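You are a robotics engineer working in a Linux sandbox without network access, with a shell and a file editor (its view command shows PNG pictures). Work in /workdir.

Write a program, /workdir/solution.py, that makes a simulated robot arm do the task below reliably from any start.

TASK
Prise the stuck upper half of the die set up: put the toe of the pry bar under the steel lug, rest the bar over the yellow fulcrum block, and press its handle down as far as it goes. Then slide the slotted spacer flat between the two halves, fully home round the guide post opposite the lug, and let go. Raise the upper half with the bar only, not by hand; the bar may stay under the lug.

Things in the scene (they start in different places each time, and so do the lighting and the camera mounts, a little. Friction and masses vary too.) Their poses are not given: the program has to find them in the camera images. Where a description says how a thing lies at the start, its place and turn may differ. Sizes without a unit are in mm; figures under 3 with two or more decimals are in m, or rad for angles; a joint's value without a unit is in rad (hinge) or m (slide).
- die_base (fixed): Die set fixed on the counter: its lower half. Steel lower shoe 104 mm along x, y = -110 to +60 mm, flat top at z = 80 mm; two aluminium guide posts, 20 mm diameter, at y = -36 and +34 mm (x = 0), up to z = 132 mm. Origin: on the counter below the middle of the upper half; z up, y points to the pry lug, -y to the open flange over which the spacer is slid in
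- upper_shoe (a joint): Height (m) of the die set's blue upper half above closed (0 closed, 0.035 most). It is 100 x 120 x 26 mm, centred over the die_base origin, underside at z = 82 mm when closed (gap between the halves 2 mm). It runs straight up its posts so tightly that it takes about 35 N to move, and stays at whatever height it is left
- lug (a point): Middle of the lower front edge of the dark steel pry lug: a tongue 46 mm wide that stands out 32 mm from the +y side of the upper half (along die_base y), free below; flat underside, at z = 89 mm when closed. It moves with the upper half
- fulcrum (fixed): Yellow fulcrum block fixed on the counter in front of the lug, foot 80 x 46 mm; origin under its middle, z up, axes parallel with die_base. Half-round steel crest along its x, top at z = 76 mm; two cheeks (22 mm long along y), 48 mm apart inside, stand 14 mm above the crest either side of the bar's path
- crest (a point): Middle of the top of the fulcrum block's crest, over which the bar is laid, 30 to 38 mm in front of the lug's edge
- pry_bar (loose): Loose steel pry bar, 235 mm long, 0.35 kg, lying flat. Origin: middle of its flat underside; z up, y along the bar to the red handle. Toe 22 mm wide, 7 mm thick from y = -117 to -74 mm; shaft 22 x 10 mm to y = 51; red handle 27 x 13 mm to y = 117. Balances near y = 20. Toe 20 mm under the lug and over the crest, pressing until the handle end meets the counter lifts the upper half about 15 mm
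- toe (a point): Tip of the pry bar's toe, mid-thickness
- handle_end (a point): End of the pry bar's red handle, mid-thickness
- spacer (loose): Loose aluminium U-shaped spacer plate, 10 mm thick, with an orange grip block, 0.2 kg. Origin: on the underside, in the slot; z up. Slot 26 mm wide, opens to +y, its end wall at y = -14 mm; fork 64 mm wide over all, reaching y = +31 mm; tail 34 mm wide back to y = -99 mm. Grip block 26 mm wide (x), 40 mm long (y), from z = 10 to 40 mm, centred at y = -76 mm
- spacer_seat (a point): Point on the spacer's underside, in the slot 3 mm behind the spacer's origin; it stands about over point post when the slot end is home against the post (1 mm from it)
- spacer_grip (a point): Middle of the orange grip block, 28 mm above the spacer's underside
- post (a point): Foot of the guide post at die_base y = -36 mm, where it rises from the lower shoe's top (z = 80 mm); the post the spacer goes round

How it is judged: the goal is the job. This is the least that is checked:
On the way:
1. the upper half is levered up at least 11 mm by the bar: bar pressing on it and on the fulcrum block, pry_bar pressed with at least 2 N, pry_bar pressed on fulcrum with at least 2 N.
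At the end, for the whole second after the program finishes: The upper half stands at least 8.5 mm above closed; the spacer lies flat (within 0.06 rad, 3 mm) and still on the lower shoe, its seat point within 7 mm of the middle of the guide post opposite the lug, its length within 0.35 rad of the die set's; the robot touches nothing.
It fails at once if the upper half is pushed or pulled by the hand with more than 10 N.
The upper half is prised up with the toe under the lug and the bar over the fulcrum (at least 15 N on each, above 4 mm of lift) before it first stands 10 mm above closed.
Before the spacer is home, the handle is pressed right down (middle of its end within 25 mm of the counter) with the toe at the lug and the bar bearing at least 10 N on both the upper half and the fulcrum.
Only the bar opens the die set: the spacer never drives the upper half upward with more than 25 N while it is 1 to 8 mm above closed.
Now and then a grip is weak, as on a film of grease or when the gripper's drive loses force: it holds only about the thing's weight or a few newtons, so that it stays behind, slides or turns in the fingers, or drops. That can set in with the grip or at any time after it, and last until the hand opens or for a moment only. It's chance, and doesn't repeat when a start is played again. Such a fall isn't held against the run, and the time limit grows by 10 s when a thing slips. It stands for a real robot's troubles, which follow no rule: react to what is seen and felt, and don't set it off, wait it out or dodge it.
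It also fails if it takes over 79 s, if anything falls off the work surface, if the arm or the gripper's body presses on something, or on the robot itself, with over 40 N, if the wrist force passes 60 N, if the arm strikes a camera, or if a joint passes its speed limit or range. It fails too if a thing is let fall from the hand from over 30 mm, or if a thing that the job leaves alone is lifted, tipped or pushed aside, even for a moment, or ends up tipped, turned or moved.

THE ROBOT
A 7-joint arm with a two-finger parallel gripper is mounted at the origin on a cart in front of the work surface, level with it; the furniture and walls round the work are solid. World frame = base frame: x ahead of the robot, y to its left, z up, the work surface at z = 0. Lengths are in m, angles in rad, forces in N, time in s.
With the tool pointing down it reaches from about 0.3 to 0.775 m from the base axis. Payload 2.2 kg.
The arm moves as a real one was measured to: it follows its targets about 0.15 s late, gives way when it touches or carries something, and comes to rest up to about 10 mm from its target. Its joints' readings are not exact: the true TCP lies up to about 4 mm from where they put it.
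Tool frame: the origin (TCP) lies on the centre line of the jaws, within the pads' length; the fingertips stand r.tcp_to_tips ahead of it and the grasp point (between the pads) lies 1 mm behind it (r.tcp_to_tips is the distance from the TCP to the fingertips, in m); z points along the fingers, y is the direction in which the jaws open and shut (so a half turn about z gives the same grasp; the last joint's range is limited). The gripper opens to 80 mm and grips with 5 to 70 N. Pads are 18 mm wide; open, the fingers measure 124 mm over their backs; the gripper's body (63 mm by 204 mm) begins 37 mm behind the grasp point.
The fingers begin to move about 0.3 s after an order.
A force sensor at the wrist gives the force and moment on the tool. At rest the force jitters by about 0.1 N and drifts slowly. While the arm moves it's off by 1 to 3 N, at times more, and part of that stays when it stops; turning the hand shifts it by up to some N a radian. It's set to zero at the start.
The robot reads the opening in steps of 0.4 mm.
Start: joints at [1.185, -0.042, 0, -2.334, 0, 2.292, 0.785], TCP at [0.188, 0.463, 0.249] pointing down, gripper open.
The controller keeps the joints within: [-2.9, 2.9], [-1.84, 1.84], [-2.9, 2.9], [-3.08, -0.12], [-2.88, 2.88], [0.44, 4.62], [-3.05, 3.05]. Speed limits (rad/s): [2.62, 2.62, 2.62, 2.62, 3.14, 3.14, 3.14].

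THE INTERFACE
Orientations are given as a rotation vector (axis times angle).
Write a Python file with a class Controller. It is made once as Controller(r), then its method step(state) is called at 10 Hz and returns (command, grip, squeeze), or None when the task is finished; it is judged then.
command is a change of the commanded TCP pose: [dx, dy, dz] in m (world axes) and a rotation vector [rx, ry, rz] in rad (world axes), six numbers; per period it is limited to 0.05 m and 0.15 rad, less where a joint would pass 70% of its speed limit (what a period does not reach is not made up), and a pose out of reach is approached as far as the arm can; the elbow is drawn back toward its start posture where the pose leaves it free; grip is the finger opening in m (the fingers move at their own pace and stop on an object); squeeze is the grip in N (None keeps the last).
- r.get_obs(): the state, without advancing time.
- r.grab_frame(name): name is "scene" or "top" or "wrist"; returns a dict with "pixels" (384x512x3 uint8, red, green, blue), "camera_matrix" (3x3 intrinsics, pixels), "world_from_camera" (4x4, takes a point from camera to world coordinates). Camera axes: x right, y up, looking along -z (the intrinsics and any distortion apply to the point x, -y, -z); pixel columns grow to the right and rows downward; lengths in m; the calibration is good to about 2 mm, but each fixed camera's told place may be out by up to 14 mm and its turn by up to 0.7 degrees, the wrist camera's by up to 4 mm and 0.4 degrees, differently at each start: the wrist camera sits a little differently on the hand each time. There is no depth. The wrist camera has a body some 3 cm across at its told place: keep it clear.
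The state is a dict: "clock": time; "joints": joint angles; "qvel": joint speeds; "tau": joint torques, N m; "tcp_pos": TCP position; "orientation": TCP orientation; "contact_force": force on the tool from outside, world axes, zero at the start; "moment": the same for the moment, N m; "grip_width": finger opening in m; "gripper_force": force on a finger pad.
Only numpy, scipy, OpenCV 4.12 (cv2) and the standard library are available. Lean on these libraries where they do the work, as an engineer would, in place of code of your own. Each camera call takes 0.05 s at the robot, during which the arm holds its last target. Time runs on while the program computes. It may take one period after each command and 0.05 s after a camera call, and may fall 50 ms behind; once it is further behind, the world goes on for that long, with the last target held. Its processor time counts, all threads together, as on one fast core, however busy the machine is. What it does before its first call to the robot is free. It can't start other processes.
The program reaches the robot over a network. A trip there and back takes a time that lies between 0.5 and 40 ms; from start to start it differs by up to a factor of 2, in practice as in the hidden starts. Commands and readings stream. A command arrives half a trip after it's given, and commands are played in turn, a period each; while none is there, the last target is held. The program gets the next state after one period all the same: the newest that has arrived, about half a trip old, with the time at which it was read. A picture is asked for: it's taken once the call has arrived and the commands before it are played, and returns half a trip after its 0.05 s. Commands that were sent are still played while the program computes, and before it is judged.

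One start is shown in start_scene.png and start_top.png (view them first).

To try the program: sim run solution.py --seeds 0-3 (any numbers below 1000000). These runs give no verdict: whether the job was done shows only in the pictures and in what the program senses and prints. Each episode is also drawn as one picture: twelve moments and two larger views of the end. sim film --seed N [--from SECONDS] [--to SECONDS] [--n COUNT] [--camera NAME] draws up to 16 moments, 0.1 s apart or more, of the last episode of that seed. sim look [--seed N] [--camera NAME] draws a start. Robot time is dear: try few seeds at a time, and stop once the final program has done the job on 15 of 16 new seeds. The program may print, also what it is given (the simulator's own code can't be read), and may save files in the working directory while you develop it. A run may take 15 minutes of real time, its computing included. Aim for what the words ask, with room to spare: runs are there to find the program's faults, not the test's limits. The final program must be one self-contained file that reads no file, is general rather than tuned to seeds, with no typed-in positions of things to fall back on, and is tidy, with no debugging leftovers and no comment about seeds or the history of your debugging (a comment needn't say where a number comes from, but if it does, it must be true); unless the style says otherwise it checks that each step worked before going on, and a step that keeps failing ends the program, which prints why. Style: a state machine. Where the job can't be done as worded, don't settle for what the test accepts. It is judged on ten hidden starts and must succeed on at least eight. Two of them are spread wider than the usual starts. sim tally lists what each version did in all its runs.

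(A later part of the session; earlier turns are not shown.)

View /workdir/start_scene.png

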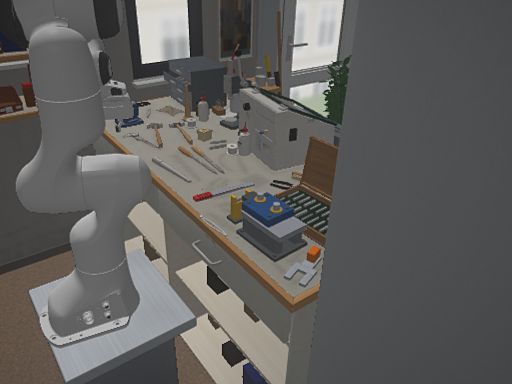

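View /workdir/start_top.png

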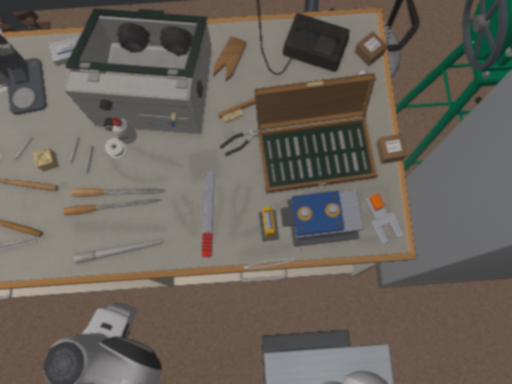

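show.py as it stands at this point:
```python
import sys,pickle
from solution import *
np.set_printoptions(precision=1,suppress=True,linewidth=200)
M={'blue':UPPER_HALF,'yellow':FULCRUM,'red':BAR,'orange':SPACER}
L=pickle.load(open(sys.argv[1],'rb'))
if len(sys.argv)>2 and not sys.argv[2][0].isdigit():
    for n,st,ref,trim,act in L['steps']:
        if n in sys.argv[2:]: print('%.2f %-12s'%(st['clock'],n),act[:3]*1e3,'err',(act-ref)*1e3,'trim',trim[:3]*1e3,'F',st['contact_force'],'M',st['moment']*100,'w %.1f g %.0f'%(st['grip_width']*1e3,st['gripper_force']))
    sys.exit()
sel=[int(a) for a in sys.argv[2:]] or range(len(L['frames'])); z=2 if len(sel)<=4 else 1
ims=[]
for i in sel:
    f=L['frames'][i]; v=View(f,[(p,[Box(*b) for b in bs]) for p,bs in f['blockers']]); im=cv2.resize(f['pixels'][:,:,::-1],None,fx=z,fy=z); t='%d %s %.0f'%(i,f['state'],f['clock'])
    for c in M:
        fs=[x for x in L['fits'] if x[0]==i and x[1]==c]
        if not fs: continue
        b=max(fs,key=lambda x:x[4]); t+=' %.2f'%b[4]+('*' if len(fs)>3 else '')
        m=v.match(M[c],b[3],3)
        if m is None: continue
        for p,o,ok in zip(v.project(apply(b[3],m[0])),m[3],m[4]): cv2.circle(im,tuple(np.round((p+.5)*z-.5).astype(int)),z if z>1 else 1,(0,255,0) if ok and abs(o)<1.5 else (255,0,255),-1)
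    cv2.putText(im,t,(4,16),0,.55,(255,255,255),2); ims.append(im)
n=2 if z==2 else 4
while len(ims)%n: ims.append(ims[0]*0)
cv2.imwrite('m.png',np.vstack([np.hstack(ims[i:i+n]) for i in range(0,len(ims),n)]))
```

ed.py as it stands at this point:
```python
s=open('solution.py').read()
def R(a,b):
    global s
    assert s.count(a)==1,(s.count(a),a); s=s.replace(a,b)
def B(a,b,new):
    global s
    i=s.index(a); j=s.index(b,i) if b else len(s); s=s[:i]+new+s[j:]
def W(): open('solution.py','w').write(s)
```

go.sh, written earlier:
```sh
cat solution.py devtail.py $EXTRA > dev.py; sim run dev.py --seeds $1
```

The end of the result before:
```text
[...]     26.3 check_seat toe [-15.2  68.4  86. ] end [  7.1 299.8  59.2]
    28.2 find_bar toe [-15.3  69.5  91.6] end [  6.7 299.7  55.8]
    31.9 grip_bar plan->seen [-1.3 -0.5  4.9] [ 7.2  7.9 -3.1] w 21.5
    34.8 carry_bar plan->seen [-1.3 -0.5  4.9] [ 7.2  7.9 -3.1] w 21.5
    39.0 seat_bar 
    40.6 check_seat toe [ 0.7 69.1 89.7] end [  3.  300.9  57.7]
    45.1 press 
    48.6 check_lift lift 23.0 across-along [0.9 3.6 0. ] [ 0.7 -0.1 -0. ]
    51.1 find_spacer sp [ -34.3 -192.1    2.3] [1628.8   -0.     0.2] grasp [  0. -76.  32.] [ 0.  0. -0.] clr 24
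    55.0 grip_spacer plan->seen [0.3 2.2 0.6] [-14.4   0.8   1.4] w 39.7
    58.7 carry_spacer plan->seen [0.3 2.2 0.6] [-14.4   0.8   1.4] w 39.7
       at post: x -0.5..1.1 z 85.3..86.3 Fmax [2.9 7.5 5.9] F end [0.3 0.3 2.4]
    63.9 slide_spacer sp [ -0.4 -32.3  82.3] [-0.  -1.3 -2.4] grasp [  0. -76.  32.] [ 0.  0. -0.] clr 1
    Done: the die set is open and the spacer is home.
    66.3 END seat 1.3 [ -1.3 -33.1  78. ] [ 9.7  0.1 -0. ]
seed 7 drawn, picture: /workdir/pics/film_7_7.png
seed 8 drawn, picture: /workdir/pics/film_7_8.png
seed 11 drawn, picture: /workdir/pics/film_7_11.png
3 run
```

```bash
cd /workdir; ls -la d; for f in d/r145272.pkl d/r145273.pkl; do python3 show.py $f shift_bar grip_bar 2>/dev/null| head -36 | tail -22| cut -c1-170; echo; done; python3 show.py d/r145262.pkl grip_bar | head -84 | cut -c1-170;  python3 show.py d/r145273.pkl 1 2; cp m.png m1.png; python3 show.py d/r145262.pkl 3 4; python3 -c "
import cv2,numpy as np; cv2.imwrite('m.png',np.vstack([cv2.imread('m1.png'),cv2.imread('m.png')]))"
```

View /workdir/m.png

```text
total 50672
drwxr-xr-x 2 agent agent     4096 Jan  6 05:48 .
drwxr-xr-x 5 agent agent     4096 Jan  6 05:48 ..
-rw-r--r-- 1 agent agent  1771276 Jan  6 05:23 p0.pkl
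-rw-r--r-- 1 agent agent  7828995 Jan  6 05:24 p1.pkl
-rw-r--r-- 1 agent agent 14244524 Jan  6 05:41 r140480.pkl
-rw-r--r-- 1 agent agent  9303574 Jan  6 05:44 r142320.pkl
-rw-r--r-- 1 agent agent 11162847 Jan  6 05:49 r145262.pkl
-rw-r--r-- 1 agent agent  3783092 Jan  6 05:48 r145272.pkl
-rw-r--r-- 1 agent agent  3770666 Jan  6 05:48 r145273.pkl
6.61 shift_bar    [429.5 302.3 120.6] err [  7.4  -5.4  10.1  21.2 -60.3  50.2] trim [3.9 1.3 0.2] F [2.9 1.2 1.2] M [-6.9 51.   3.3] w 52.2 g 0
6.71 shift_bar    [425.  303.4 114.8] err [  3.3  -4.4   4.8  16.  -34.9  36.7] trim [4.6 1.9 1. ] F [3.3 0.4 0.1] M [-7.4 54.8  4.3] w 52.2 g 0
6.81 shift_bar    [421.8 304.9 111.3] err [  0.2  -3.    2.9   6.9 -17.7  20.6] trim [5.3 2.4 1.6] F [ 0.8  0.3 -0.3] M [-8.7 65.3  3.6] w 52.2 g 0
6.91 shift_bar    [421.8 306.4 111.6] err [ 0.1 -1.5  9.8 -2.6 -9.1  5.8] trim [5.4 2.8 1.4] F [1.6 0.5 0.5] M [-8.1 63.6  3.8] w 52.2 g 0
7.01 shift_bar    [423.5 307.1 113.3] err [ 1.8 -0.7 24.8 -8.2 -2.6 -3.1] trim [4.9 3.  0.5] F [2.5 0.9 1.1] M [-9.5 58.1  4.2] w 52.2 g 0
7.11 shift_bar    [423.8 306.6 112.3] err [ 2.1 -1.2 41.9 -9.   1.1 -6. ] trim [ 4.3  3.3 -0.5] F [2.8 0.7 1.7] M [-8.2 54.1  3.8] w 52.2 g 0
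7.21 shift_bar    [421.3 305.2 104.6] err [-0.4 -2.6 54.1 -7.3 -0.  -3.9] trim [ 4.3  3.3 -0.5] F [0.9 0.8 1.8] M [-9.  55.1  3.2] w 52.2 g 0
7.31 shift_bar    [417.3 303.7  89.7] err [-4.3 -4.1 57.3 -6.2 -6.3  1.1] trim [ 4.3  3.3 -0.5] F [3.  1.1 0.3] M [-10.4  60.    2.5] w 52.2 g 0
7.41 shift_bar    [415.  302.8  70.5] err [ -6.7  -5.1  51.4  -3.8 -11.    6.6] trim [ 4.3  3.3 -0.5] F [-0.4  0.  -0.7] M [-8.6 63.4  2.9] w 52.2 g 0
7.51 shift_bar    [415.1 302.   50.7] err [ -6.5  -5.8  38.2  -0.4 -11.6  10.8] trim [ 4.3  3.3 -0.5] F [2.4 1.  2.5] M [-11.1  61.9   1.9] w 52.2 g 0
7.61 shift_bar    [416.6 302.8  32.3] err [-5.1 -5.  21.4 -1.2 -9.9 11.8] trim [ 4.3  3.3 -0.5] F [2.1 1.7 0.1] M [-10.5  60.9   2.7] w 52.2 g 0
7.71 shift_bar    [418.  305.1  17.6] err [-3.7 -2.7  6.8 -9.8 -7.3  8. ] trim [5.4 4.1 0.7] F [1.3 1.7 0.1] M [-12.5  62.9   1.3] w 52.2 g 0
7.81 shift_bar    [419.  305.8  17.2] err [ -2.6  -2.    6.4 -12.8  -1.2   1.1] trim [ 6.1  4.6 -0.3] F [-2.3 -2.9  9.4] M [-109.    93.7  -38.8] w 52.2 g 4
7.91 shift_bar    [422.5 307.4  18.2] err [  0.9  -0.4   7.3 -14.3   5.2  -5.1] trim [ 5.9  4.7 -2.2] F [2.  0.4 0.4] M [-9.3 63.7  3.5] w 52.2 g 0
8.01 shift_bar    [425.7 308.7  17.7] err [  4.    0.8   6.8 -10.3  11.4  -7.6] trim [ 4.7  4.5 -4.1] F [-2.5 -1.2 10.3] M [-80.4  89.9 -29.6] w 52.2 g 5
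8.11 shift_bar    [425.4 308.8  17. ] err [ 3.8  1.   6.2 -1.9 12.8 -5.7] trim [ 3.7  4.2 -5.9] F [-8.  -3.4 22.9] M [-157.4   88.3  -57.2] w 52.2 g 11
8.21 shift_bar    [425.  308.8  16.9] err [ 3.4  1.   7.2  4.4 13.7 -5.1] trim [ 2.7  3.9 -7.6] F [-5.9 -4.  23.4] M [-149.1   37.2  -47. ] w 52.2 g 11
8.31 shift_bar    [424.8 308.9  16.8] err [ 3.2  1.1  9.5  7.2 15.  -4.2] trim [ 1.8  3.6 -9.2] F [-4.5 -3.9 24. ] M [-163.7   10.9  -49.6] w 52.2 g 12
8.41 shift_bar    [424.8 308.9  16.7] err [ 3.1  1.1 11.8  6.5 15.  -4.9] trim [  1.    3.3 -10.9] F [-4.7 -4.4 27.3] M [-179.4  -10.4  -53.3] w 52.2 g 14
12.71 shift_bar    [483.6 294.1 176.8] err [  1.9   5.2  -0.4   4.8 -14.6  -6.9] trim [-3.3 -1.3  2.9] F [ 2.4  1.  -0.2] M [-0.2 -4.6  4.4] w 80.1 g 0
12.89 shift_bar    [482.1 292.1 177.1] err [  2.1   2.7   1.8  16.  -25.2   1.8] trim [-3.3 -2.2  3.1] F [ 2.8  0.5 -0.4] M [-6.  -3.6  4.7] w 80.1 g 0
12.99 shift_bar    [482.  289.9 176.9] err [  5.4  -0.6   5.3  21.  -47.5  14.2] trim [-3.3 -2.5  3.3] F [ 2.8  0.6 -0.7] M [-2.8 -5.9  5.1] w 80.1 g 0

7.11 grip_bar     [495.7 312.8 112. ] err [  1.5   0.7  39.7  -1.4  -0.6 -14.4] trim [ 3.7 -0.6  0.8] F [0.6 0.8 1. ] M [27.5 -7.5 -1.2] w 52.2 g 0
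7.21 grip_bar     [493.7 311.3 105.9] err [-0.5 -0.8 52.3 -3.2 -3.9 -3.4] trim [ 3.7 -0.6  0.8] F [0.9 0.6 1.2] M [ 29.3 -10.2  -0.1] w 52.2 g 0
7.31 grip_bar     [489.3 308.7  91.2] err [ -4.9  -3.4  54.9  -4.9 -14.   16.2] trim [ 3.7 -0.6  0.8] F [-0.5 -0.1 -0.2] M [26.8 -3.  -2.5] w 52.2 g 0
7.41 grip_bar     [487.2 308.   71.5] err [ -7.   -4.1  47.8  -5.4 -18.6  23.6] trim [ 3.7 -0.6  0.8] F [-0.5  0.9 -1.5] M [32.9 -4.6 -1.8] w 52.2 g 0
7.51 grip_bar     [487.5 307.7  51.9] err [ -6.7  -4.4  34.4  -5.6 -19.1  23.9] trim [ 3.7 -0.6  0.8] F [-0.8  2.3 -0.3] M [35.5 -9.1 -0.5] w 52.2 g 0
7.61 grip_bar     [488.4 307.6  35. ] err [ -5.8  -4.5  19.1  -5.9 -18.9  24.1] trim [ 3.7 -0.6  0.8] F [-0.9  1.5 -1.5] M [34.3 -9.3 -0.6] w 52.2 g 0
7.71 grip_bar     [489.4 308.   23.2] err [ -4.8  -4.1   7.3  -5.9 -18.4  24.1] trim [5.1 0.5 1.7] F [ 0.6  1.1 -0.7] M [34.5 -9.  -1.3] w 52.2 g 0
7.81 grip_bar     [490.5 308.8  19.4] err [ -3.7  -3.3   3.5  -5.5 -17.3  23.4] trim [6.1 1.4 1.5] F [-1.2 -0.6  3.7] M [-3.7 47.7 -5.7] w 51.8 g 2
7.91 grip_bar     [493.3 311.   21. ] err [ -0.9  -1.1   5.1  -4.5 -10.7  14.7] trim [6.3 1.8 0.1] F [-0.  -0.  -0.4] M [30.6 -6.  -1. ] w 52.2 g 0
8.01 grip_bar     [496.1 313.4  22.1] err [ 1.9  1.2  6.2 -2.6 -2.2  3.1] trim [ 5.8  1.4 -1.6] F [0.6 1.  0.4] M [31.4 -7.  -1. ] w 52.2 g 0
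8.11 grip_bar     [496.7 313.9  20.9] err [ 2.5  1.8  5.  -1.5  0.5 -0.6] trim [ 5.1  0.9 -3. ] F [0.9 1.2 0.3] M [31.1 -7.4 -0.8] w 52.2 g 0
8.21 grip_bar     [496.3 313.6  18.3] err [ 2.1  1.5  3.6 -0.8  0.7 -0.3] trim [ 4.5  0.5 -3.7] F [-1.6 -0.4  8.5] M [-3.9 44.2 -6.3] w 51.8 g 4
8.31 grip_bar     [496.4 313.6  18.4] err [ 2.2  1.5  6.  -0.2  1.5  0.3] trim [ 3.9  0.1 -4.4] F [-1.1 -0.3  8.8] M [-8.  38.4 -4.7] w 51.8 g 4
8.41 grip_bar     [496.3 313.6  18.4] err [2.2 1.5 8.4 0.2 2.  0.8] trim [ 3.3 -0.4 -5.1] F [-0.9 -0.   8.6] M [ 3.1 26.7 -2.7] w 51.8 g 4
8.51 grip_bar     [496.2 313.5  18.3] err [ 2.1  1.4 10.7  0.4  2.1  1.2] trim [ 2.7 -0.8 -6. ] F [0.2 0.9 9.2] M [19.4  1.5 -1.7] w 51.8 g 5
8.61 grip_bar     [496.2 313.5  18.2] err [ 2.   1.4 12.9  0.4  2.5  0.7] trim [ 2.1 -1.2 -7.5] F [-0.4  0.5 12.4] M [12.5  8.4 -1.9] w 51.8 g 6
12.11 grip_bar     [473.  313.3 178.2] err [-1.8 -1.6  0.7 -0.2 -2.5 -1.8] trim [-1.9  0.1  2.3] F [0.8 0.4 0.2] M [-6.1 -2.5 -0.7] w 80.1 g 0
12.29 grip_bar     [472.7 314.  178.2] err [ -3.   -0.8   3.6   0.7  -5.4 -13.1] trim [-1.4  0.3  2.3] F [0.7 0.5 0.2] M [-3.  -3.4 -0.9] w 80.1 g 0
12.39 grip_bar     [472.6 314.3 178.3] err [ -4.7  -0.2   9.3   0.6 -10.7 -34.6] trim [-0.8  0.5  2.3] F [ 0.8  0.4 -0.2] M [-3.7 -3.7 -0.5] w 80.1 g 0
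12.49 grip_bar     [472.5 314.4 178.3] err [ -7.    0.2  17.1  -0.  -18.1 -63.8] trim [-0.1  0.7  2.1] F [1.  0.5 0.4] M [-4.8 -4.1 -0.4] w 80.1 g 0
12.59 grip_bar     [472.4 314.3 177.6] err [ -9.6   0.5  24.9  -0.7 -26.9 -94.5] trim [0.7 0.8 1.4] F [1.  0.4 1.3] M [-2.2 -4.1 -1.1] w 76.0 g 0
12.69 grip_bar     [472.2 312.9 173.2] err [ -12.2   -0.5   29.1    4.7  -33.6 -115. ] trim [2.1 1.3 0.6] F [ 0.5 -0.2 -0.1] M [-1.6 -1.1 -0.7] w 66.9 g 0

6.98 grip_bar     [552.  215.  183.8] err [  1.2   1.5  -0.8 -16.2   0.2  -1.1] trim [1.1 0.8 0.8] F [-1.5 -0.7  0.4] M [-0.6 -3.3 -2.2] w 80.1 g 0
7.17 grip_bar     [552.4 213.9 183.8] err [  1.5   0.3  -0.2 -64.3  -0.3  -0.7] trim [0.7 0.6 1.1] F [-1.5 -1.  -0.1] M [-2.8 -3.7 -2.5] w 80.1 g 0
7.27 grip_bar     [552.6 213.7 183.8] err [   1.4   -0.3    1.  -157.5   -0.4   -0.6] trim [0.2 0.6 1.3] F [-1.5 -0.9  0.4] M [-2.7 -4.1 -2.4] w 80.1 g 0
7.37 grip_bar     [552.5 213.7 183.8] err [   1.    -0.6    2.6 -276.2   -0.4   -0.6] trim [0.2 0.6 1.3] F [-1.3 -0.3 -0. ] M [-1.5 -3.2 -4.2] w 80.1 g 0
7.47 grip_bar     [552.4 213.9 183.8] err [   0.5   -0.8    4.3 -372.7   -0.4   -0.6] trim [0.2 0.6 1.3] F [-1.1 -1.5 -0.3] M [-0.9 -4.2 -4.3] w 76.7 g 0
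7.57 grip_bar     [552.2 214.7 183.8] err [  -0.2   -0.6    6.  -431.8   -0.    -0.9] trim [0.2 0.6 1.3] F [-1.  -1.1  0.8] M [-3.  -4.7 -3.7] w 67.7 g 0
7.67 grip_bar     [551.2 216.5 183.4] err [  -1.5    0.8    7.4 -462.     1.5   -2.3] trim [0.2 0.6 1.3] F [-1.2  0.4 -0.8] M [-1.1 -4.1 -2.7] w 57.8 g 0
7.77 grip_bar     [550.2 217.9 182.1] err [  -2.9    1.8    7.8 -475.2    3.7   -4.9] trim [0.2 0.6 1.3] F [-0.5 -0.9 -0. ] M [ 1.3 -4.4 -2.3] w 52.5 g 0
7.87 grip_bar     [549.7 217.8 180.2] err [  -3.8    1.2    7.6 -481.     3.6   -7.9] trim [0.2 0.6 1.3] F [-0.1  0.1  0.8] M [-1.3 -4.8 -2.9] w 52.2 g 0
7.97 grip_bar     [549.3 217.3 178.1] err [  -4.5    0.3    7.3 -483.5    3.5  -10.9] trim [0.2 0.6 1.3] F [-0.9 -1.6  1.5] M [-1.  -6.  -1.4] w 52.2 g 0
8.07 grip_bar     [548.9 217.1 176.4] err [  -5.4   -0.4    7.3 -484.5    4.   -13.7] trim [0.2 0.6 1.3] F [-1.8 -0.5  0.7] M [-0.4 -5.8 -1.8] w 52.2 g 0
8.17 grip_bar     [548.4 217.3 174.9] err [  -6.3   -0.6    7.5 -484.8    5.2  -15.9] trim [0.2 0.6 1.3] F [-2.  -0.6 -1.3] M [ 0.2 -5.6 -2. ] w 52.2 g 0
8.27 grip_bar     [547.9 217.4 173.4] err [  -7.2   -0.9    7.7 -484.9    6.9  -18.1] trim [0.2 0.6 1.3] F [ 0.  -1.6  0.5] M [ 1.5 -5.9 -2.1] w 52.2 g 0
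8.37 grip_bar     [547.4 217.5 171.8] err [  -8.    -1.3    7.9 -485.     9.4  -20. ] trim [0.2 0.6 1.3] F [-0.  -1.6 -2.4] M [ 0.7 -6.1 -0.9] w 52.2 g 0
8.47 grip_bar     [547.1 217.5 170.2] err [  -8.7   -1.8    8.1 -485.    12.3  -21.3] trim [0.2 0.6 1.3] F [-0.3  0.1 -0.3] M [ 1.5 -4.7 -0.9] w 52.2 g 0
8.57 grip_bar     [547.3 217.7 168.7] err [  -8.9   -2.     8.3 -485.    14.3  -20.4] trim [0.2 0.6 1.3] F [-0.3 -0.2  0.2] M [ 1.8 -5.1 -1.4] w 52.2 g 0
8.67 grip_bar     [547.7 218.1 167. ] err [  -8.8   -2.     8.3 -485.    15.5  -18.5] trim [0.2 0.6 1.3] F [ 0.5 -0.8  0.4] M [ 3.  -5.6 -0.6] w 52.2 g 0
8.77 grip_bar     [548.2 218.5 165.2] err [  -8.8   -2.1    8.3 -484.9   16.4  -16.4] trim [0.2 0.6 1.3] F [-0.3 -2.4  0.4] M [ 2.1 -4.6 -0.7] w 52.2 g 0
8.87 grip_bar     [548.7 218.9 163.4] err [  -8.7   -2.1    8.2 -484.9   16.9  -14.1] trim [0.2 0.6 1.3] F [ 0.7 -0.7 -0.3] M [ 3.  -3.9 -1.1] w 52.2 g 0
8.97 grip_bar     [549.1 219.3 161.7] err [  -8.6   -2.2    8.3 -484.9   17.1  -11.8] trim [0.2 0.6 1.3] F [ 0.4 -0.1 -0. ] M [ 2.8 -4.  -0.4] w 52.2 g 0
9.07 grip_bar     [549.6 219.7 160. ] err [  -8.5   -2.2    8.3 -484.8   17.    -9.5] trim [0.2 0.6 1.3] F [-0.3 -0.1 -0.3] M [ 2.9 -3.7  0.5] w 52.2 g 0
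9.17 grip_bar     [550.1 220.1 158.4] err [  -8.5   -2.2    8.4 -484.8   16.6   -7.2] trim [0.2 0.6 1.3] F [ 2.1 -0.8 -1.7] M [ 1.7 -2.3  0.2] w 52.2 g 0
9.27 grip_bar     [550.5 220.5 156.7] err [  -8.4   -2.3    8.4 -484.8   16.    -5. ] trim [0.2 0.6 1.3] F [ 0.7 -0.6 -2.2] M [ 2.2 -2.   0. ] w 52.2 g 0
9.37 grip_bar     [550.9 220.9 155. ] err [  -8.4   -2.3    8.5 -484.7   15.1   -2.8] trim [0.2 0.6 1.3] F [ 0.2 -0.7  0.1] M [ 1.5 -1.8 -0.2] w 52.2 g 0
9.47 grip_bar     [551.4 221.4 153.3] err [  -8.3   -2.3    8.5 -484.7   14.1   -0.7] trim [0.2 0.6 1.3] F [-0.5 -0.9 -1.5] M [ 1.7 -1.2  0.2] w 52.2 g 0
9.57 grip_bar     [551.8 221.8 151.6] err [  -8.3   -2.3    8.6 -484.7   12.7    1.1] trim [0.2 0.6 1.3] F [ 0.   1.  -0.1] M [ 1.4 -0.9  0.5] w 52.2 g 0
9.67 grip_bar     [552.3 222.2 149.9] err [  -8.2   -2.4    8.6 -484.7   11.2    2.9] trim [0.2 0.6 1.3] F [-0.3  1.   0.2] M [ 0.4 -1.7  0.3] w 52.2 g 0
9.77 grip_bar     [552.7 222.6 148.2] err [  -8.2   -2.4    8.6 -484.7    9.4    4.4] trim [0.2 0.6 1.3] F [ 0.2  0.1 -0.6] M [ 0.7 -1.4  0.1] w 52.2 g 0
9.87 grip_bar     [553.1 223.1 146.5] err [  -8.1   -2.4    8.7 -484.8    7.5    5.8] trim [0.2 0.6 1.3] F [ 0.6  1.3 -0.4] M [ 0.7 -1.2  0.5] w 52.2 g 0
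9.97 grip_bar     [553.5 223.5 144.8] err [  -8.1   -2.4    8.7 -484.8    5.5    7. ] trim [0.2 0.6 1.3] F [ 0.4 -0.8  0. ] M [ 0.  -1.1 -0.4] w 52.2 g 0
10.07 grip_bar     [553.9 223.9 143. ] err [  -8.1   -2.4    8.7 -484.8    3.3    7.9] trim [0.2 0.6 1.3] F [-0.6 -0.1 -1.4] M [-0.6 -1.1  0. ] w 52.2 g 0
10.17 grip_bar     [554.3 224.4 141.3] err [  -8.1   -2.4    8.7 -484.8    1.1    8.6] trim [0.2 0.6 1.3] F [-0.8 -0.1  0.1] M [-1.7 -0.8  0.5] w 52.2 g 0
10.27 grip_bar     [554.8 224.8 139.6] err [  -8.    -2.4    8.7 -484.9   -1.3    9. ] trim [0.2 0.6 1.3] F [-0.4  0.8 -0. ] M [-1.6 -1.9 -0.4] w 52.2 g 0
10.37 grip_bar     [555.1 225.3 137.9] err [  -8.    -2.4    8.8 -484.9   -3.7    9.1] trim [0.2 0.6 1.3] F [-2.1  0.6 -0.2] M [-1.6 -1.1 -0.1] w 52.2 g 0
10.47 grip_bar     [555.5 225.7 136.2] err [  -8.1   -2.4    8.8 -484.9   -6.2    9. ] trim [0.2 0.6 1.3] F [ 0.2  0.  -0.8] M [-2.4 -1.4 -0.3] w 52.2 g 0
10.57 grip_bar     [555.9 226.1 134.4] err [  -8.1   -2.5    8.8 -484.9   -8.6    8.6] trim [0.2 0.6 1.3] F [-0.8  0.2  1.6] M [-2.1 -2.1 -0.5] w 52.2 g 0
10.67 grip_bar     [556.3 226.6 132.7] err [  -8.1   -2.5    8.8 -484.9  -11.     7.8] trim [0.2 0.6 1.3] F [-1.9  1.   0.8] M [-2.  -1.9 -0.5] w 52.2 g 0
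10.77 grip_bar     [556.7 227.  130.9] err [  -8.1   -2.5    8.8 -484.9  -13.2    6.5] trim [0.2 0.6 1.3] F [-2.  -0.1  0.4] M [-3.5 -2.1 -0.8] w 52.2 g 0
10.87 grip_bar     [557.1 227.5 129.2] err [  -8.    -2.4    8.7 -484.9  -15.1    4.8] trim [0.2 0.6 1.3] F [-1.3  0.6  0.7] M [-3.1 -3.7 -0.6] w 52.2 g 0
10.97 grip_bar     [557.5 227.9 127.4] err [  -8.    -2.4    8.7 -484.9  -16.6    2.8] trim [0.2 0.6 1.3] F [-0.4  1.  -1.3] M [-3.4 -3.6 -1.2] w 52.2 g 0
11.07 grip_bar     [557.9 228.4 125.6] err [  -8.    -2.4    8.6 -484.9  -17.8    0.7] trim [0.2 0.6 1.3] F [-1.1  1.2 -0.6] M [-3.2 -4.7 -0.7] w 52.2 g 0
11.17 grip_bar     [558.4 228.9 123.8] err [  -7.9   -2.3    8.6 -484.9  -18.5   -1.7] trim [0.2 0.6 1.3] F [-2.6  0.5 -0.2] M [-3.  -5.1 -1. ] w 52.2 g 0
11.27 grip_bar     [558.8 229.4 122. ] err [  -7.8   -2.3    8.6 -484.8  -18.9   -4. ] trim [0.2 0.6 1.3] F [-2.5 -0.3  1.4] M [-3.  -4.2 -1.6] w 52.2 g 0
11.37 grip_bar     [559.3 229.9 120.3] err [  -7.7   -2.2    8.4 -473.2  -18.9   -6.2] trim [0.2 0.6 1.3] F [-2.2  1.  -1.1] M [-2.8 -5.5 -1.6] w 52.2 g 0
11.47 grip_bar     [559.7 230.4 118.5] err [  -7.6   -2.     7.7 -426.8  -18.6   -8.4] trim [0.2 0.6 1.3] F [-1.5  0.1 -0.5] M [-3.3 -5.8 -1.5] w 52.2 g 0
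11.57 grip_bar     [560.2 230.8 116.7] err [  -7.2   -1.7    6.6 -337.2  -18.   -10.5] trim [0.2 0.6 1.3] F [-2.5 -0.9 -1. ] M [-3.  -6.3 -1.4] w 52.2 g 0
11.67 grip_bar     [560.6 231.2 115.1] err [  -6.8   -1.4    5.1 -227.   -17.4  -12.8] trim [0.2 0.6 1.3] F [-2.2 -0.3 -0. ] M [-2.4 -5.7 -0.4] w 52.2 g 0
11.77 grip_bar     [561.  231.4 113.9] err [  -6.4   -1.2    5.3 -134.5  -16.5  -15.4] trim [0.2 0.6 1.3] F [-1.9 -1.8 -1.3] M [-2.6 -6.4 -0.8] w 52.2 g 0
11.87 grip_bar     [561.4 231.5 113.4] err [ -6.1  -1.1  10.4 -76.9 -15.3 -17. ] trim [1.8 0.8 0.4] F [-2.2 -0.5 -0.2] M [-2.1 -6.7 -0.9] w 52.2 g 0
11.97 grip_bar     [561.4 231.5 113.4] err [ -6.   -1.1  21.4 -47.8 -14.8 -17.5] trim [ 3.5  1.1 -0.5] F [-1.2 -0.3  0. ] M [-1.5 -7.  -1.2] w 52.2 g 0
12.07 grip_bar     [562.  231.1 111.9] err [ -5.4  -1.5  35.3 -30.9 -12.8 -16.6] trim [ 5.   1.6 -1.4] F [-1.7 -0.7  0.5] M [-3.2 -3.  -1.7] w 52.2 g 0
12.17 grip_bar     [563.8 230.8 105.4] err [ -3.7  -1.8  45.4 -17.7  -5.5 -13.8] trim [ 5.   1.6 -1.4] F [-1.4 -0.2  0.7] M [-4.2 -7.8 -2.2] w 52.2 g 0
12.27 grip_bar     [564.3 230.9  92.3] err [ -3.2  -1.7  47.6  -9.1  -0.8 -13.9] trim [ 5.   1.6 -1.4] F [-1.2 -0.5  0.7] M [-4.3 -4.9 -2.4] w 52.2 g 0
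12.37 grip_bar     [563.3 231.2  75. ] err [ -4.2  -1.4  41.4  -6.   -1.  -17.5] trim [ 5.   1.6 -1.4] F [-1.6  0.  -0.3] M [-2.7 -7.1 -3.1] w 52.2 g 0
12.47 grip_bar     [561.7 231.3  57.7] err [ -5.8  -1.3  29.6  -6.6  -3.7 -23.6] trim [ 5.   1.6 -1.4] F [-2.7 -0.9 -0.4] M [-3.6 -4.7 -2. ] w 52.2 g 0
12.57 grip_bar     [561.6 231.4  42.9] err [ -5.8  -1.2  16.3  -7.4  -3.7 -25.4] trim [ 5.   1.6 -1.4] F [-1.7 -1.4 -1. ] M [-4.5 -5.7 -2. ] w 52.2 g 0
12.67 grip_bar     [562.5 231.7  32.3] err [ -4.9  -0.9   5.6  -7.7  -3.4 -24.2] trim [ 6.4  1.8 -0.4] F [-1.7  0.  -1.5] M [-3.9 -7.2 -2.2] w 52.2 g 0
12.77 grip_bar     [563.9 232.   27. ] err [ -3.5  -0.6   0.4  -6.9  -3.4 -20.7] trim [7.4 2.  0.2] F [-1.7 -0.3 -0.9] M [-3.7 -7.4 -2.2] w 52.2 g 0
12.87 grip_bar     [566.5 232.6  26.9] err [ -1.    0.1   0.3  -5.   -1.3 -12.6] trim [7.7 2.  0.2] F [-2.6 -0.  -0.2] M [-6.2 -1.5 -1.9] w 52.2 g 0
12.97 grip_bar     [570.2 233.9  28.6] err [ 2.7  1.3  2.  -2.2  2.1 -1.5] trim [ 6.9  1.6 -0.3] F [-1.4 -0.1  0.4] M [-2.2 -6.8 -2.2] w 52.2 g 0
13.07 grip_bar     [571.1 234.4  28.6] err [3.7 1.8 1.9 1.  0.7 5.2] trim [ 5.9  1.1 -0.9] F [-1.6 -0.9  0. ] M [ 0.2 -3.1 -2.4] w 52.2 g 0
13.17 grip_bar     [570.9 233.9  27.7] err [ 3.4  1.3  2.3  3.1 -3.5  8.8] trim [ 4.9  0.7 -1.2] F [-1.7 -0.4  0.3] M [-1.  -3.1 -2.7] w 52.2 g 0
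13.27 grip_bar     [570.1 232.8  26.6] err [ 2.6  0.2  3.5  4.5 -7.5 10. ] trim [ 4.2  0.7 -1.2] F [-1.3 -0.7 -0.5] M [-1.5 -3.3 -2.1] w 52.2 g 0
13.37 grip_bar     [569.  231.7  25.5] err [ 1.6 -0.8  4.7  4.5 -9.5  7.8] trim [ 3.8  0.9 -0.8] F [-1.6 -1.4  0.2] M [-1.3 -1.8 -1.9] w 52.2 g 0
13.47 grip_bar     [568.2 231.3  24.6] err [ 0.8 -1.3  6.2  3.4 -7.6  4.1] trim [ 3.6  1.3 -0.5] F [-1.3 -0.9 -0.3] M [-3.3 -3.  -2.3] w 52.2 g 0
13.57 grip_bar     [567.6 231.5  24. ] err [ 0.2 -1.1  7.9  2.  -4.2  1.2] trim [ 3.5  1.6 -0.6] F [-1.4 -1.  -0.2] M [-3.4 -3.9 -2. ] w 52.2 g 0
13.67 grip_bar     [567.2 232.   23.2] err [-0.3 -0.6  9.5  1.2 -1.3 -0. ] trim [ 3.6  1.7 -1.2] F [-1.5 -1.1 -0.1] M [-2.8 -3.  -2.3] w 52.2 g 0
13.77 grip_bar     [566.8 232.5  21.5] err [-0.6 -0.1 10.2  0.7 -0.2  0.1] trim [ 3.8  1.8 -1.9] F [-1.3 -1.   0.3] M [-1.5 -4.2 -2.3] w 52.2 g 0
13.87 grip_bar     [566.1 232.5  18.3] err [-1.3 -0.   9.3  0.7 -0.6  0.4] trim [ 4.1  1.8 -2.4] F [-1.7 -0.5 -0.7] M [-2.1 -3.  -2.2] w 52.2 g 0
13.97 grip_bar     [565.4 232.1  14.3] err [-2.1 -0.5  7.7  0.7 -1.3  0.6] trim [ 4.7  1.9 -2.4] F [-1.2 -0.7 -0.7] M [-2.2 -2.8 -2. ] w 52.2 g 0
14.07 grip_bar     [565.  231.5  10.7] err [-2.5 -1.1  6.5  0.5 -1.   0.7] trim [ 5.4  2.2 -2.1] F [-2.  -0.8 -0.3] M [-2.6 -2.6 -2. ] w 52.2 g 0
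14.17 grip_bar     [565.3 231.5   9.9] err [-2.1 -1.1  8.1 -0.5  0.2  1.1] trim [ 6.   2.5 -2.3] F [-3.6 -1.5  2.8] M [-16.1  33.5  -7. ] w 52.2 g 1
14.27 grip_bar     [565.4 231.6   9.9] err [ 0.   0.  -1.5  0.   0.   0. ] trim [ 6.   2.5 -2.3] F [-6.2 -2.2  5.7] M [-47.9  72.8 -15. ] w 51.8 g 3
14.37 grip_bar     [565.4 231.7   9.8] err [ 0.   0.  -1.6 -1.8 -0.5  0.1] trim [ 6.   2.5 -2.3] F [-8.4 -3.2 10.6] M [-77.8 112.1 -21.1] w 51.8 g 6
14.47 grip_bar     [565.5 231.8   9.9] err [ 0.1  0.1 -1.5 -3.5 -0.4  0.1] trim [ 6.   2.5 -2.3] F [-6.  -2.8  5.8] M [-55.6  75.6 -17.1] w 51.8 g 3
14.57 grip_bar     [565.5 231.8  10. ] err [ 0.1  0.2 -1.4 -3.6  0.3 -1.1] trim [ 5.9  2.4 -2. ] F [-5.6 -2.5  5.1] M [-50.2  69.8 -14.8] w 51.8 g 3
14.67 grip_bar     [566.2 231.4  10.2] err [ 0.8 -0.2 -1.2 -1.6  1.6 -0.6] trim [ 5.7  2.5 -1.6] F [-1.7 -0.7 -0. ] M [-6.2 -3.8 -2.4] w 48.8 g 0
14.77 grip_bar     [566.5 231.6  10.3] err [ 1.1 -0.1 -1.1  1.8  2.8 -0.4] trim [ 5.4  2.5 -1.3] F [-1.5 -0.9 -0.2] M [-3.7 -2.7 -2. ] w 39.7 g 0
14.87 grip_bar     [566.4 232.1  10.3] err [ 1.   0.5 -1.1  3.5  2.9 -0.5] trim [ 5.1  2.3 -1. ] F [-1.6 -0.6  0.6] M [-3.4 -3.  -1.8] w 29.5 g 0
14.97 grip_bar     [566.1 232.8  10.2] err [ 0.7  1.2 -1.2  5.6  2.5 -0.3] trim [ 4.9  2.  -0.7] F [-3.1 -1.9  2.5] M [-22.5  32.7   8.8] w 22.7 g 61
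28.21 grip_bar     [475.9 187.3 248.7] err [-4.4 -0.2 -1.5 -7.9 -5.  15.9] trim [ 0.4 -1.1  0.6] F [-0.6  0.2 -0.2] M [-3.5  1.   0.2] w 60.1 g 0
28.40 grip_bar     [479.7 188.6 253. ] err [ -0.3   2.3  11.8  -6.5 -19.2   8.8] trim [ 0.6 -1.3  0.4] F [-0.5  0.3  0.3] M [-0.8 -3.2  0.6] w 60.1 g 0
28.50 grip_bar     [480.1 188.5 253.5] err [  0.6   4.6  30.2  -4.6 -38.6  11.6] trim [ 0.6 -1.5  0.2] F [-0.1 -0.  -0.1] M [-1.7 -0.3 -0.1] w 60.1 g 0
28.60 grip_bar     [479.8 187.6 251.8] err [  0.9   6.9  53.1  -0.4 -60.3  18.2] trim [ 0.6 -1.5  0.2] F [-0.   1.3  0.1] M [ 2.4 -7.3  0.1] w 60.1 g 0
Exception ignored on flushing sys.stdout:
BrokenPipeError: [Errno 32] Broken pipe
```

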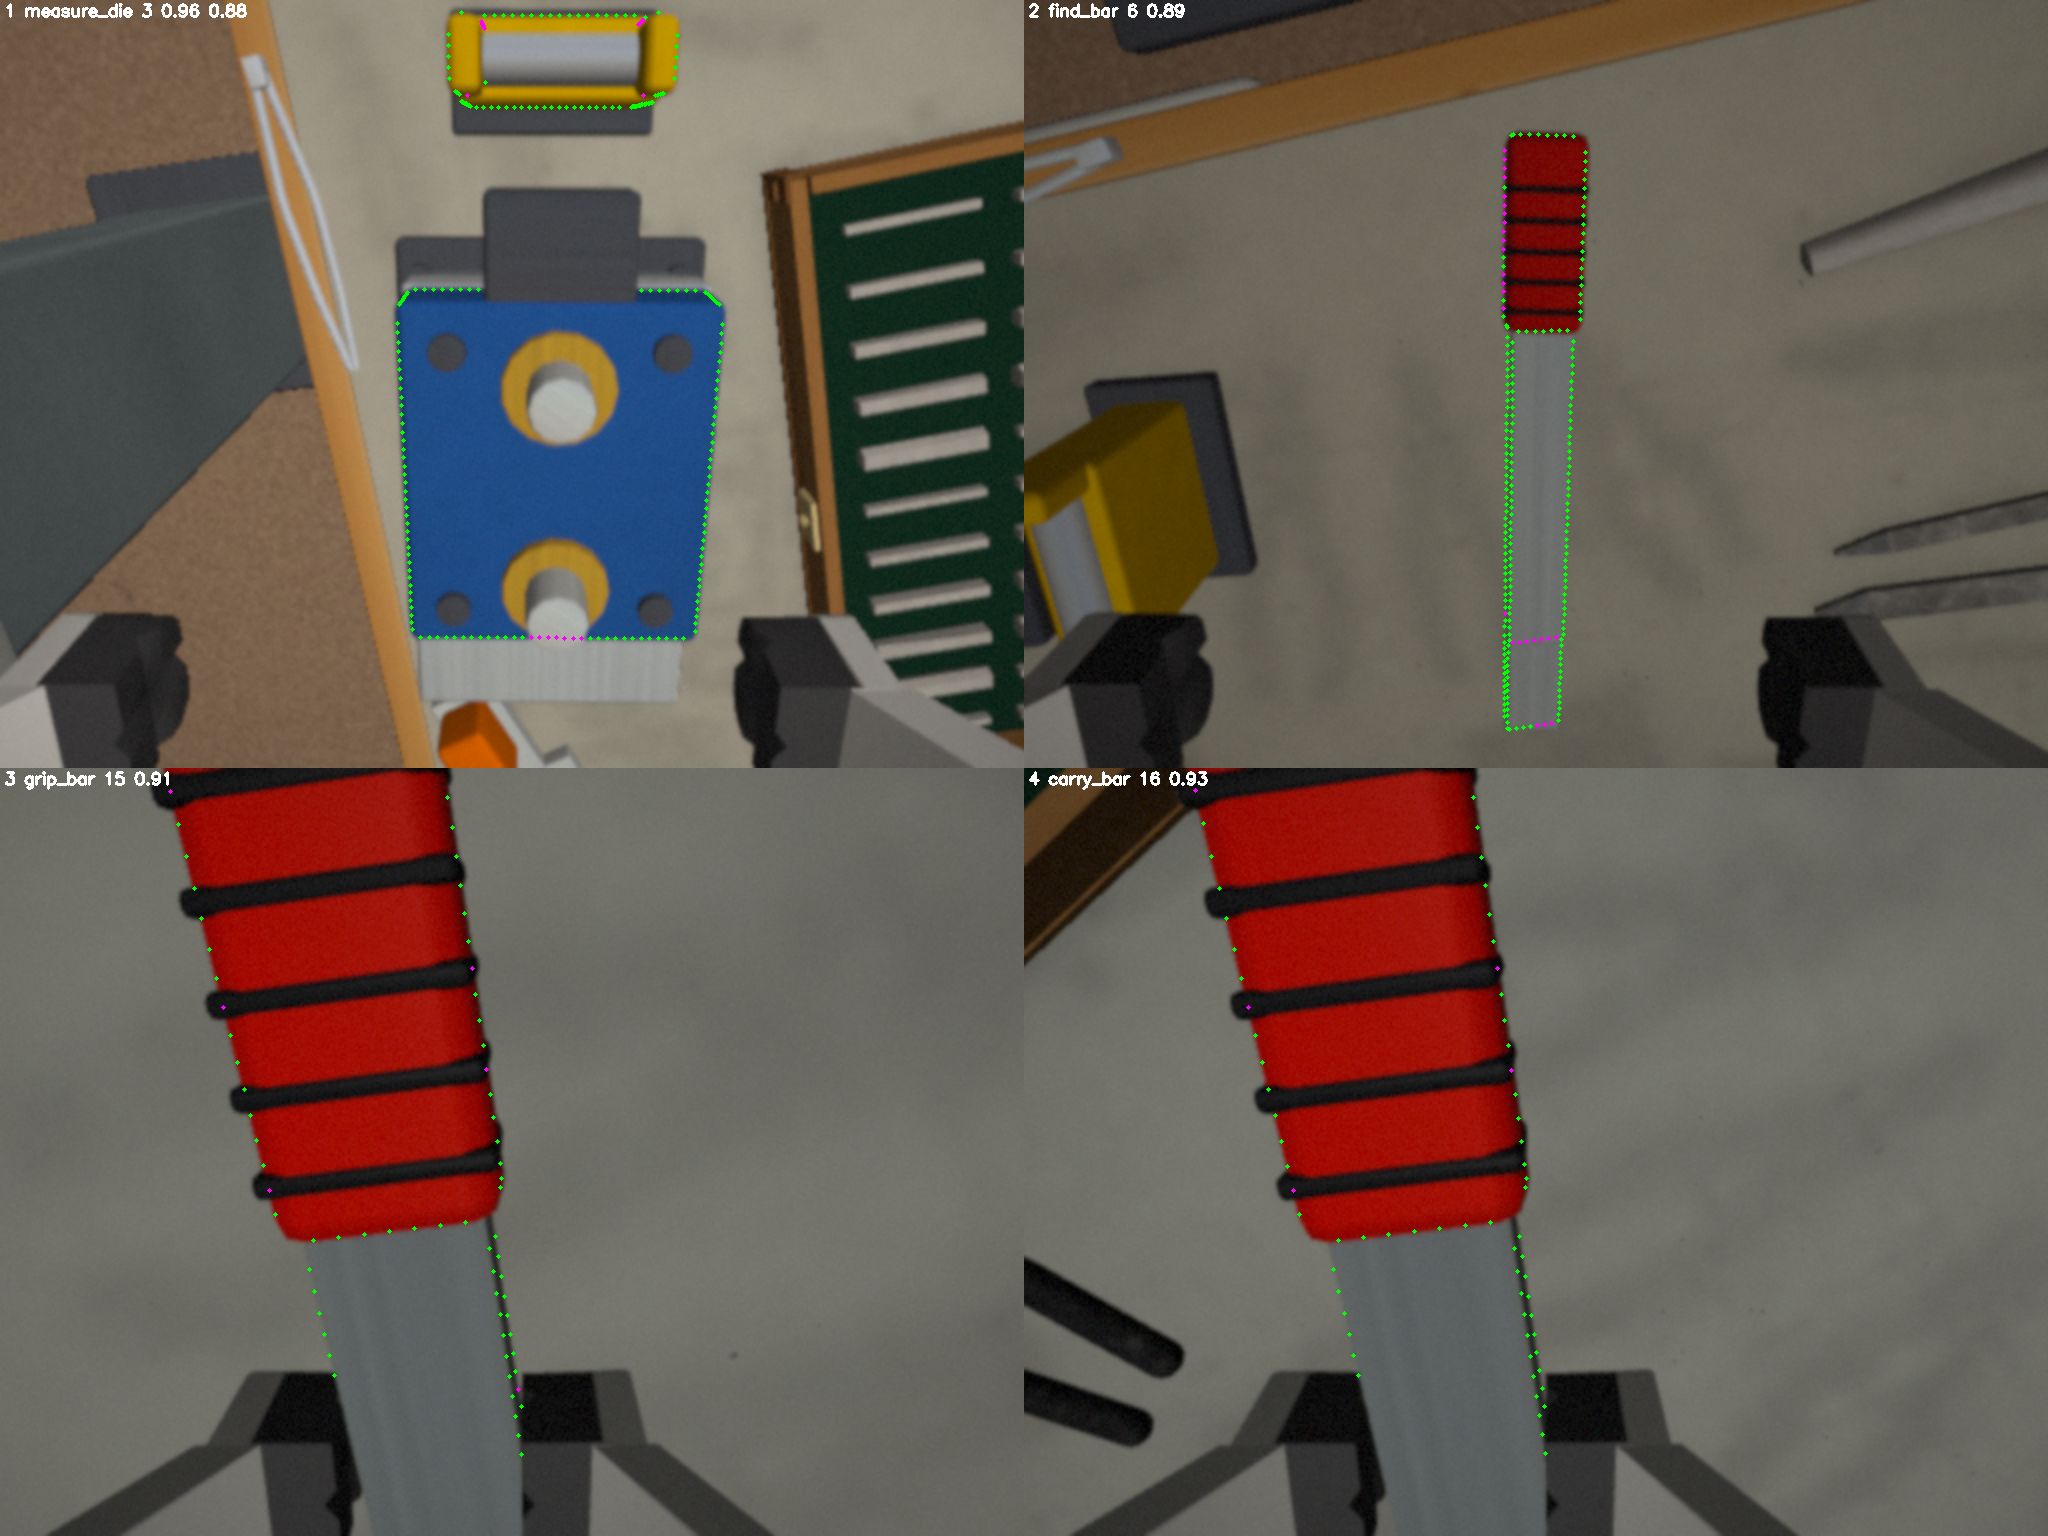

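```bash
cd /workdir; python3 - <<'E'
from ed import *
R('''ANY_POSE = np.array([0.02, 0.02, 0.03, 0.1, 0.1, 0.3])
''','''NO_ROLL = np.array([0.02, 0.02, 0.03, 0.1, 0.0005, 0.3])
ANY_POSE = np.array([0.02, 0.02, 0.03, 0.1, 0.1, 0.3])
''')
R("        view.blockers.append((guess, LOWER_HALF[1:]))\n","")
R("(-0.008, 0.04, 0.25)","(-0.008, 0.045, 0.27)")
R('''    def __init__(self, name, model, stances, turns):
        self.name, self.model, self.stances, self.turns = name, model, stances, turns
''','''    def __init__(self, name, model, freedom, stances, turns):
        self.name, self.model = name, model
        self.freedom, self.stances, self.turns = freedom, stances, turns
''')
R('BAR, BAR_STANCES','BAR, NO_ROLL, BAR_STANCES'); R('SPACER, SPACER_STANCES','SPACER, ANY_POSE, SPACER_STANCES')
R("view.fit(part.model, part.pose, ANY_POSE)","view.fit(part.model, part.pose, part.freedom)")
R("view.find(part.model, ANY_POSE,","view.find(part.model, part.freedom,")
R("view.fit(part.model, expected, ANY_POSE,","view.fit(part.model, expected, part.freedom,")
R('''        if tilt_of(fit.pose) < 0.12 and''','''        if tilt_of(fit.pose) < 0.15 and''')
B('def reachable(','class Arm','''def wrist_turn(tool):
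    """About how far from the middle of its range the last joint stands in this tool pose."""
    return wrap(yaw_of(tool) - np.arctan2(tool[1, 3], tool[0, 3]) - np.pi / 4)


def reachable(tool):
    """Coordinates of a tool pose, with the yaw that the last joint can turn to."""
    turn = wrist_turn(tool)
    coords = coordinates(tool, np.arctan2(tool[1, 3], tool[0, 3]) + np.pi / 4 + turn)
    coords[3] += np.clip(turn, -WRIST_RANGE, WRIST_RANGE) - turn
    return coords


''')
R("REACH = 0.775\n","REACH = 0.775\nWRIST_RANGE = 2.98\n")
R('''            self.trim = np.clip(self.trim + 0.28''','''            error[:3][(np.abs(self.force) > 7) & (error[:3] * self.force < 0)] = 0  # never push harder
            self.trim = np.clip(self.trim + 0.28''')
B("        point = apply(bar.pose, (0, 0.04, 0))","        if self.bar_is_seated","""        ahead = 1 if abs(wrist_turn(bar.pose @ self.bar_grasp())) < WRIST_RANGE else -1
        point = apply(bar.pose, (0, 0.04 * ahead, 0)) + 0.185 * UP
        yield from self.locate(bar, point, yaw_of(bar.pose) + ahead * np.pi / 2)
""")
R('"the bar is still too near the fulcrum"','"the hand still cannot get at the bar\'s balance point"')
B("    def balanced_grasp","    def reach_for_bar",'''    def bar_grasp(self, y=BAR_BALANCE, lean=0.0, ahead=1):
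        """Fingertips level with the bar's underside; the camera faces the handle if ahead is 1."""
        return grasp(y, self.robot.tcp_to_tips, ahead * np.pi / 2, lean)

    def balanced_grasp(self, where):
        """A grasp near the bar's balance point that the hand can get at, or None."""
        for offset, lean in ((0, 0), (-0.015, 0), (0.015, 0), (-0.015, 0.2), (0.015, -0.15)):
            option = self.bar_grasp(BAR_BALANCE + offset, lean)
            if self.clearance(where @ option) > 0.012 and abs(wrist_turn(where @ option)) < WRIST_RANGE:
                return option
        return None

''')
B("    def shift_bar","    def grip_bar",'''    def shift_bar(self):
        """Slide the bar to where neither the fulcrum nor the wrist's range bars a balanced grasp."""
        arm, bar = self.arm, self.bar
        toe = shift(y=-BAR_HALF)
        moves = sorted(product(np.arange(0, 0.13, 0.01), (0, 0.15, -0.15, 0.3, -0.3)),
                       key=lambda m: m[0] + 0.2 * abs(m[1]))
        for away, turn in moves:
            goal = shift(*self.die[:3, 1] * away) @ bar.pose @ toe @ pose(yaw=turn) @ inv(toe)
            tool = goal @ self.bar_grasp()
            if (abs(wrist_turn(tool)) < WRIST_RANGE - 0.06 and self.clearance(tool) > 0.018
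                    and self.clearance(goal, BAR_POINTS) > 0.012):
                break

        def merit(option):
            y, lean, ahead = option
            tools = [where @ self.bar_grasp(*option) for where in (bar.pose, goal)]
            turns = [wrist_turn(tool) for tool in tools]
            if np.abs(turns).max() > WRIST_RANGE or np.ptp(turns) > np.pi:
                return -np.inf
            room = min(0.02, *map(self.clearance, tools))
            swing = abs(reachable(tools[0])[3] - arm.reference[3])
            return room - 0.03 * abs(y - BAR_BALANCE) - 0.008 * abs(lean) - 0.002 * swing

        places = (-0.085, -0.06, -0.03, BAR_BALANCE, 0.07, 0.085, 0.103)
        bar.grasp = self.bar_grasp(*max(product(places, (0, -0.35, 0.35), (1, -1)), key=merit))
        yield from self.reach_for_bar()
        yield from arm.set_fingers(0.0, 65.0)
        yield from arm.move(shift(z=1.5 * MM) @ goal @ inv(bar.pose) @ tool_pose(arm.reference), 0.1)
        yield from arm.settle()
        yield from arm.set_fingers(0.052)
        bar.pose, self.bar_shifted = goal, True
        return "find_bar"

''')
R('''        yield from self.arm.rise_to(min(point[2], 0.16))
''','''        yield from self.arm.rise_to(min(point[2], 0.16))
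''')
W()
E
sh go.sh 8,11,7
```

```text
seed 8: ran (28.21 s, 0.54 s of it while the program computed)
  peaks (forces smoothed over 0.04 s; joint_speed as a share of its limit): {'wrist_N': 19.14, 'joint_speed': 0.32}
  printed:
    0.2 survey 
    3.1 measure_die die [476.   77.5  -2.2] [85.9 -0.  -0. ] ful [  0.1 127.8   0.1]
    5.3 find_bar toe [166.1 145.4 -13.4] end [-47.9 240.1 -13.3]
    8.4 s, shift_bar: the fingers landed on something
    8.4 shift_bar 
    10.3 let_go 
    /workdir/d/r146589.pkl
    11.9 find_bar toe [165.9 145.3 -13.2] end [-48.1 239.8 -13.1]
    14.7 s, shift_bar: the fingers landed on something
    14.7 shift_bar 
    16.6 let_go 
    17.8 find_bar toe [165.1 145.7 -15.6] end [-48.8 240.6 -15.6]
    20.8 s, shift_bar: the fingers landed on something
    20.8 shift_bar 
    22.6 let_go 
    23.9 find_bar toe [165.4 145.6 -13.9] end [-48.6 240.3 -13.8]
    26.9 s, shift_bar: the fingers landed on something
    Giving up: shift_bar failed 4 times.
    26.9 END seat inf [ -78.  -258.5    0.2] [1718.   -0.   -0.]
seed 11: ran (25.52 s, 0.36 s of it while the program computed)
  peaks (forces smoothed over 0.04 s; joint_speed as a share of its limit): {'wrist_N': 9.97, 'joint_speed': 0.33}
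  printed:
    0.2 survey 
    3.4 measure_die die [468.4  40.3  -3.7] [-137.5   -0.     0.1] ful [  0.1 132.1   0. ]
    5.8 find_bar toe [124.6 259.3 -10.4] end [-108.2  282.7  -10.4]
    8.2 s, grip_bar: the fingers landed on something
    8.2 grip_bar ValueError('matmul: Input operand 1 does not have enough dimensions (has 0, gufunc core with signature (n?,k),(k,m?)->(n?,m?) requires 1)')
    10.1 let_go 
    /workdir/d/r146590.pkl
    11.2 find_bar toe [124.5 258.8  -9.6] end [-108.3  282.1   -9.6]
    13.5 s, grip_bar: the fingers landed on something
    13.5 grip_bar ValueError('matmul: Input operand 1 does not have enough dimensions (has 0, gufunc core with signature (n?,k),(k,m?)->(n?,m?) requires 1)')
    15.3 let_go 
    16.4 find_bar toe [124.5 258.8  -9.8] end [-108.4  282.2   -9.8]
    18.8 s, grip_bar: the fingers landed on something
    18.8 grip_bar ValueError('matmul: Input operand 1 does not have enough dimensions (has 0, gufunc core with signature (n?,k),(k,m?)->(n?,m?) requires 1)')
    20.7 let_go 
    21.8 find_bar toe [124.5 258.8  -9.4] end [-108.3  282.1   -9.4]
    24.2 s, grip_bar: the fingers landed on something
    Giving up: grip_bar failed 4 times.
    24.2 END seat inf [   2.  -253.4    0.3] [-2660.6    -0.      0.1]
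seed 7: ran (58.32 s, 0.23 s of it while the program computed)
  peaks (forces smoothed over 0.04 s; joint_speed as a share of its limit): {'wrist_N': 29.78, 'joint_speed': 0.53}
  printed:
    0.2 survey 
    3.4 measure_die die [463.6 -35.4  -1.2] [-75.6  -0.   -0. ] ful [  0.  131.3   0.1]
    5.6 find_bar toe [125.  406.3   5.3] end [ 49.5 184.8   5.3]
    /workdir/d/r146601.pkl
    11.9 shift_bar 
    16.5 find_bar toe [125.3 406.3   6.2] end [118.7 172.4   6.2]
    20.3 grip_bar plan->seen [-1.7  1.7  0.3] [ 2.5 -1.4 -0.9] w 21.5
    24.9 carry_bar plan->seen [-1.7  1.7  0.3] [ 2.5 -1.4 -0.9] w 21.5
    29.8 seat_bar 
    31.4 check_seat toe [-0.1 67.9 86.4] end [ -2.  300.4  60.2]
    35.9 press 
    39.4 check_lift lift 24.2 across-along [0.9 3.9 0. ] [ 0.2 -0.1  0. ]
    41.9 find_spacer sp [ -34.4 -192.2    2.5] [1629.     0.     0.2] grasp [  0. -76.  32.] [ 0.  0. -0.] clr 24
    45.8 grip_spacer plan->seen [0.3 2.2 1. ] [-11.3   0.7   1.3] w 39.7
    49.4 carry_spacer plan->seen [0.3 2.2 1. ] [-11.3   0.7   1.3] w 39.7
       at post: x -0.4..1.0 z 85.1..86.2 Fmax [2.5 9.9 5.4] F end [ 0.1 -0.3  1.7]
    54.5 slide_spacer sp [  0.2 -32.3  83. ] [-0.7 -2.4 -1.3] grasp [  0. -76.  32.] [ 0.  0. -0.] clr 1
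    Done: the die set is open and the spacer is home.
    56.9 END seat 0.8 [ -0.8 -33.1  78.5] [ 6.2  0.1 -0. ]
seed 7 drawn, picture: /workdir/pics/film_10_7.png
seed 8 drawn, picture: /workdir/pics/film_10_8.png
seed 11 drawn, picture: /workdir/pics/film_10_11.png
3 run
```

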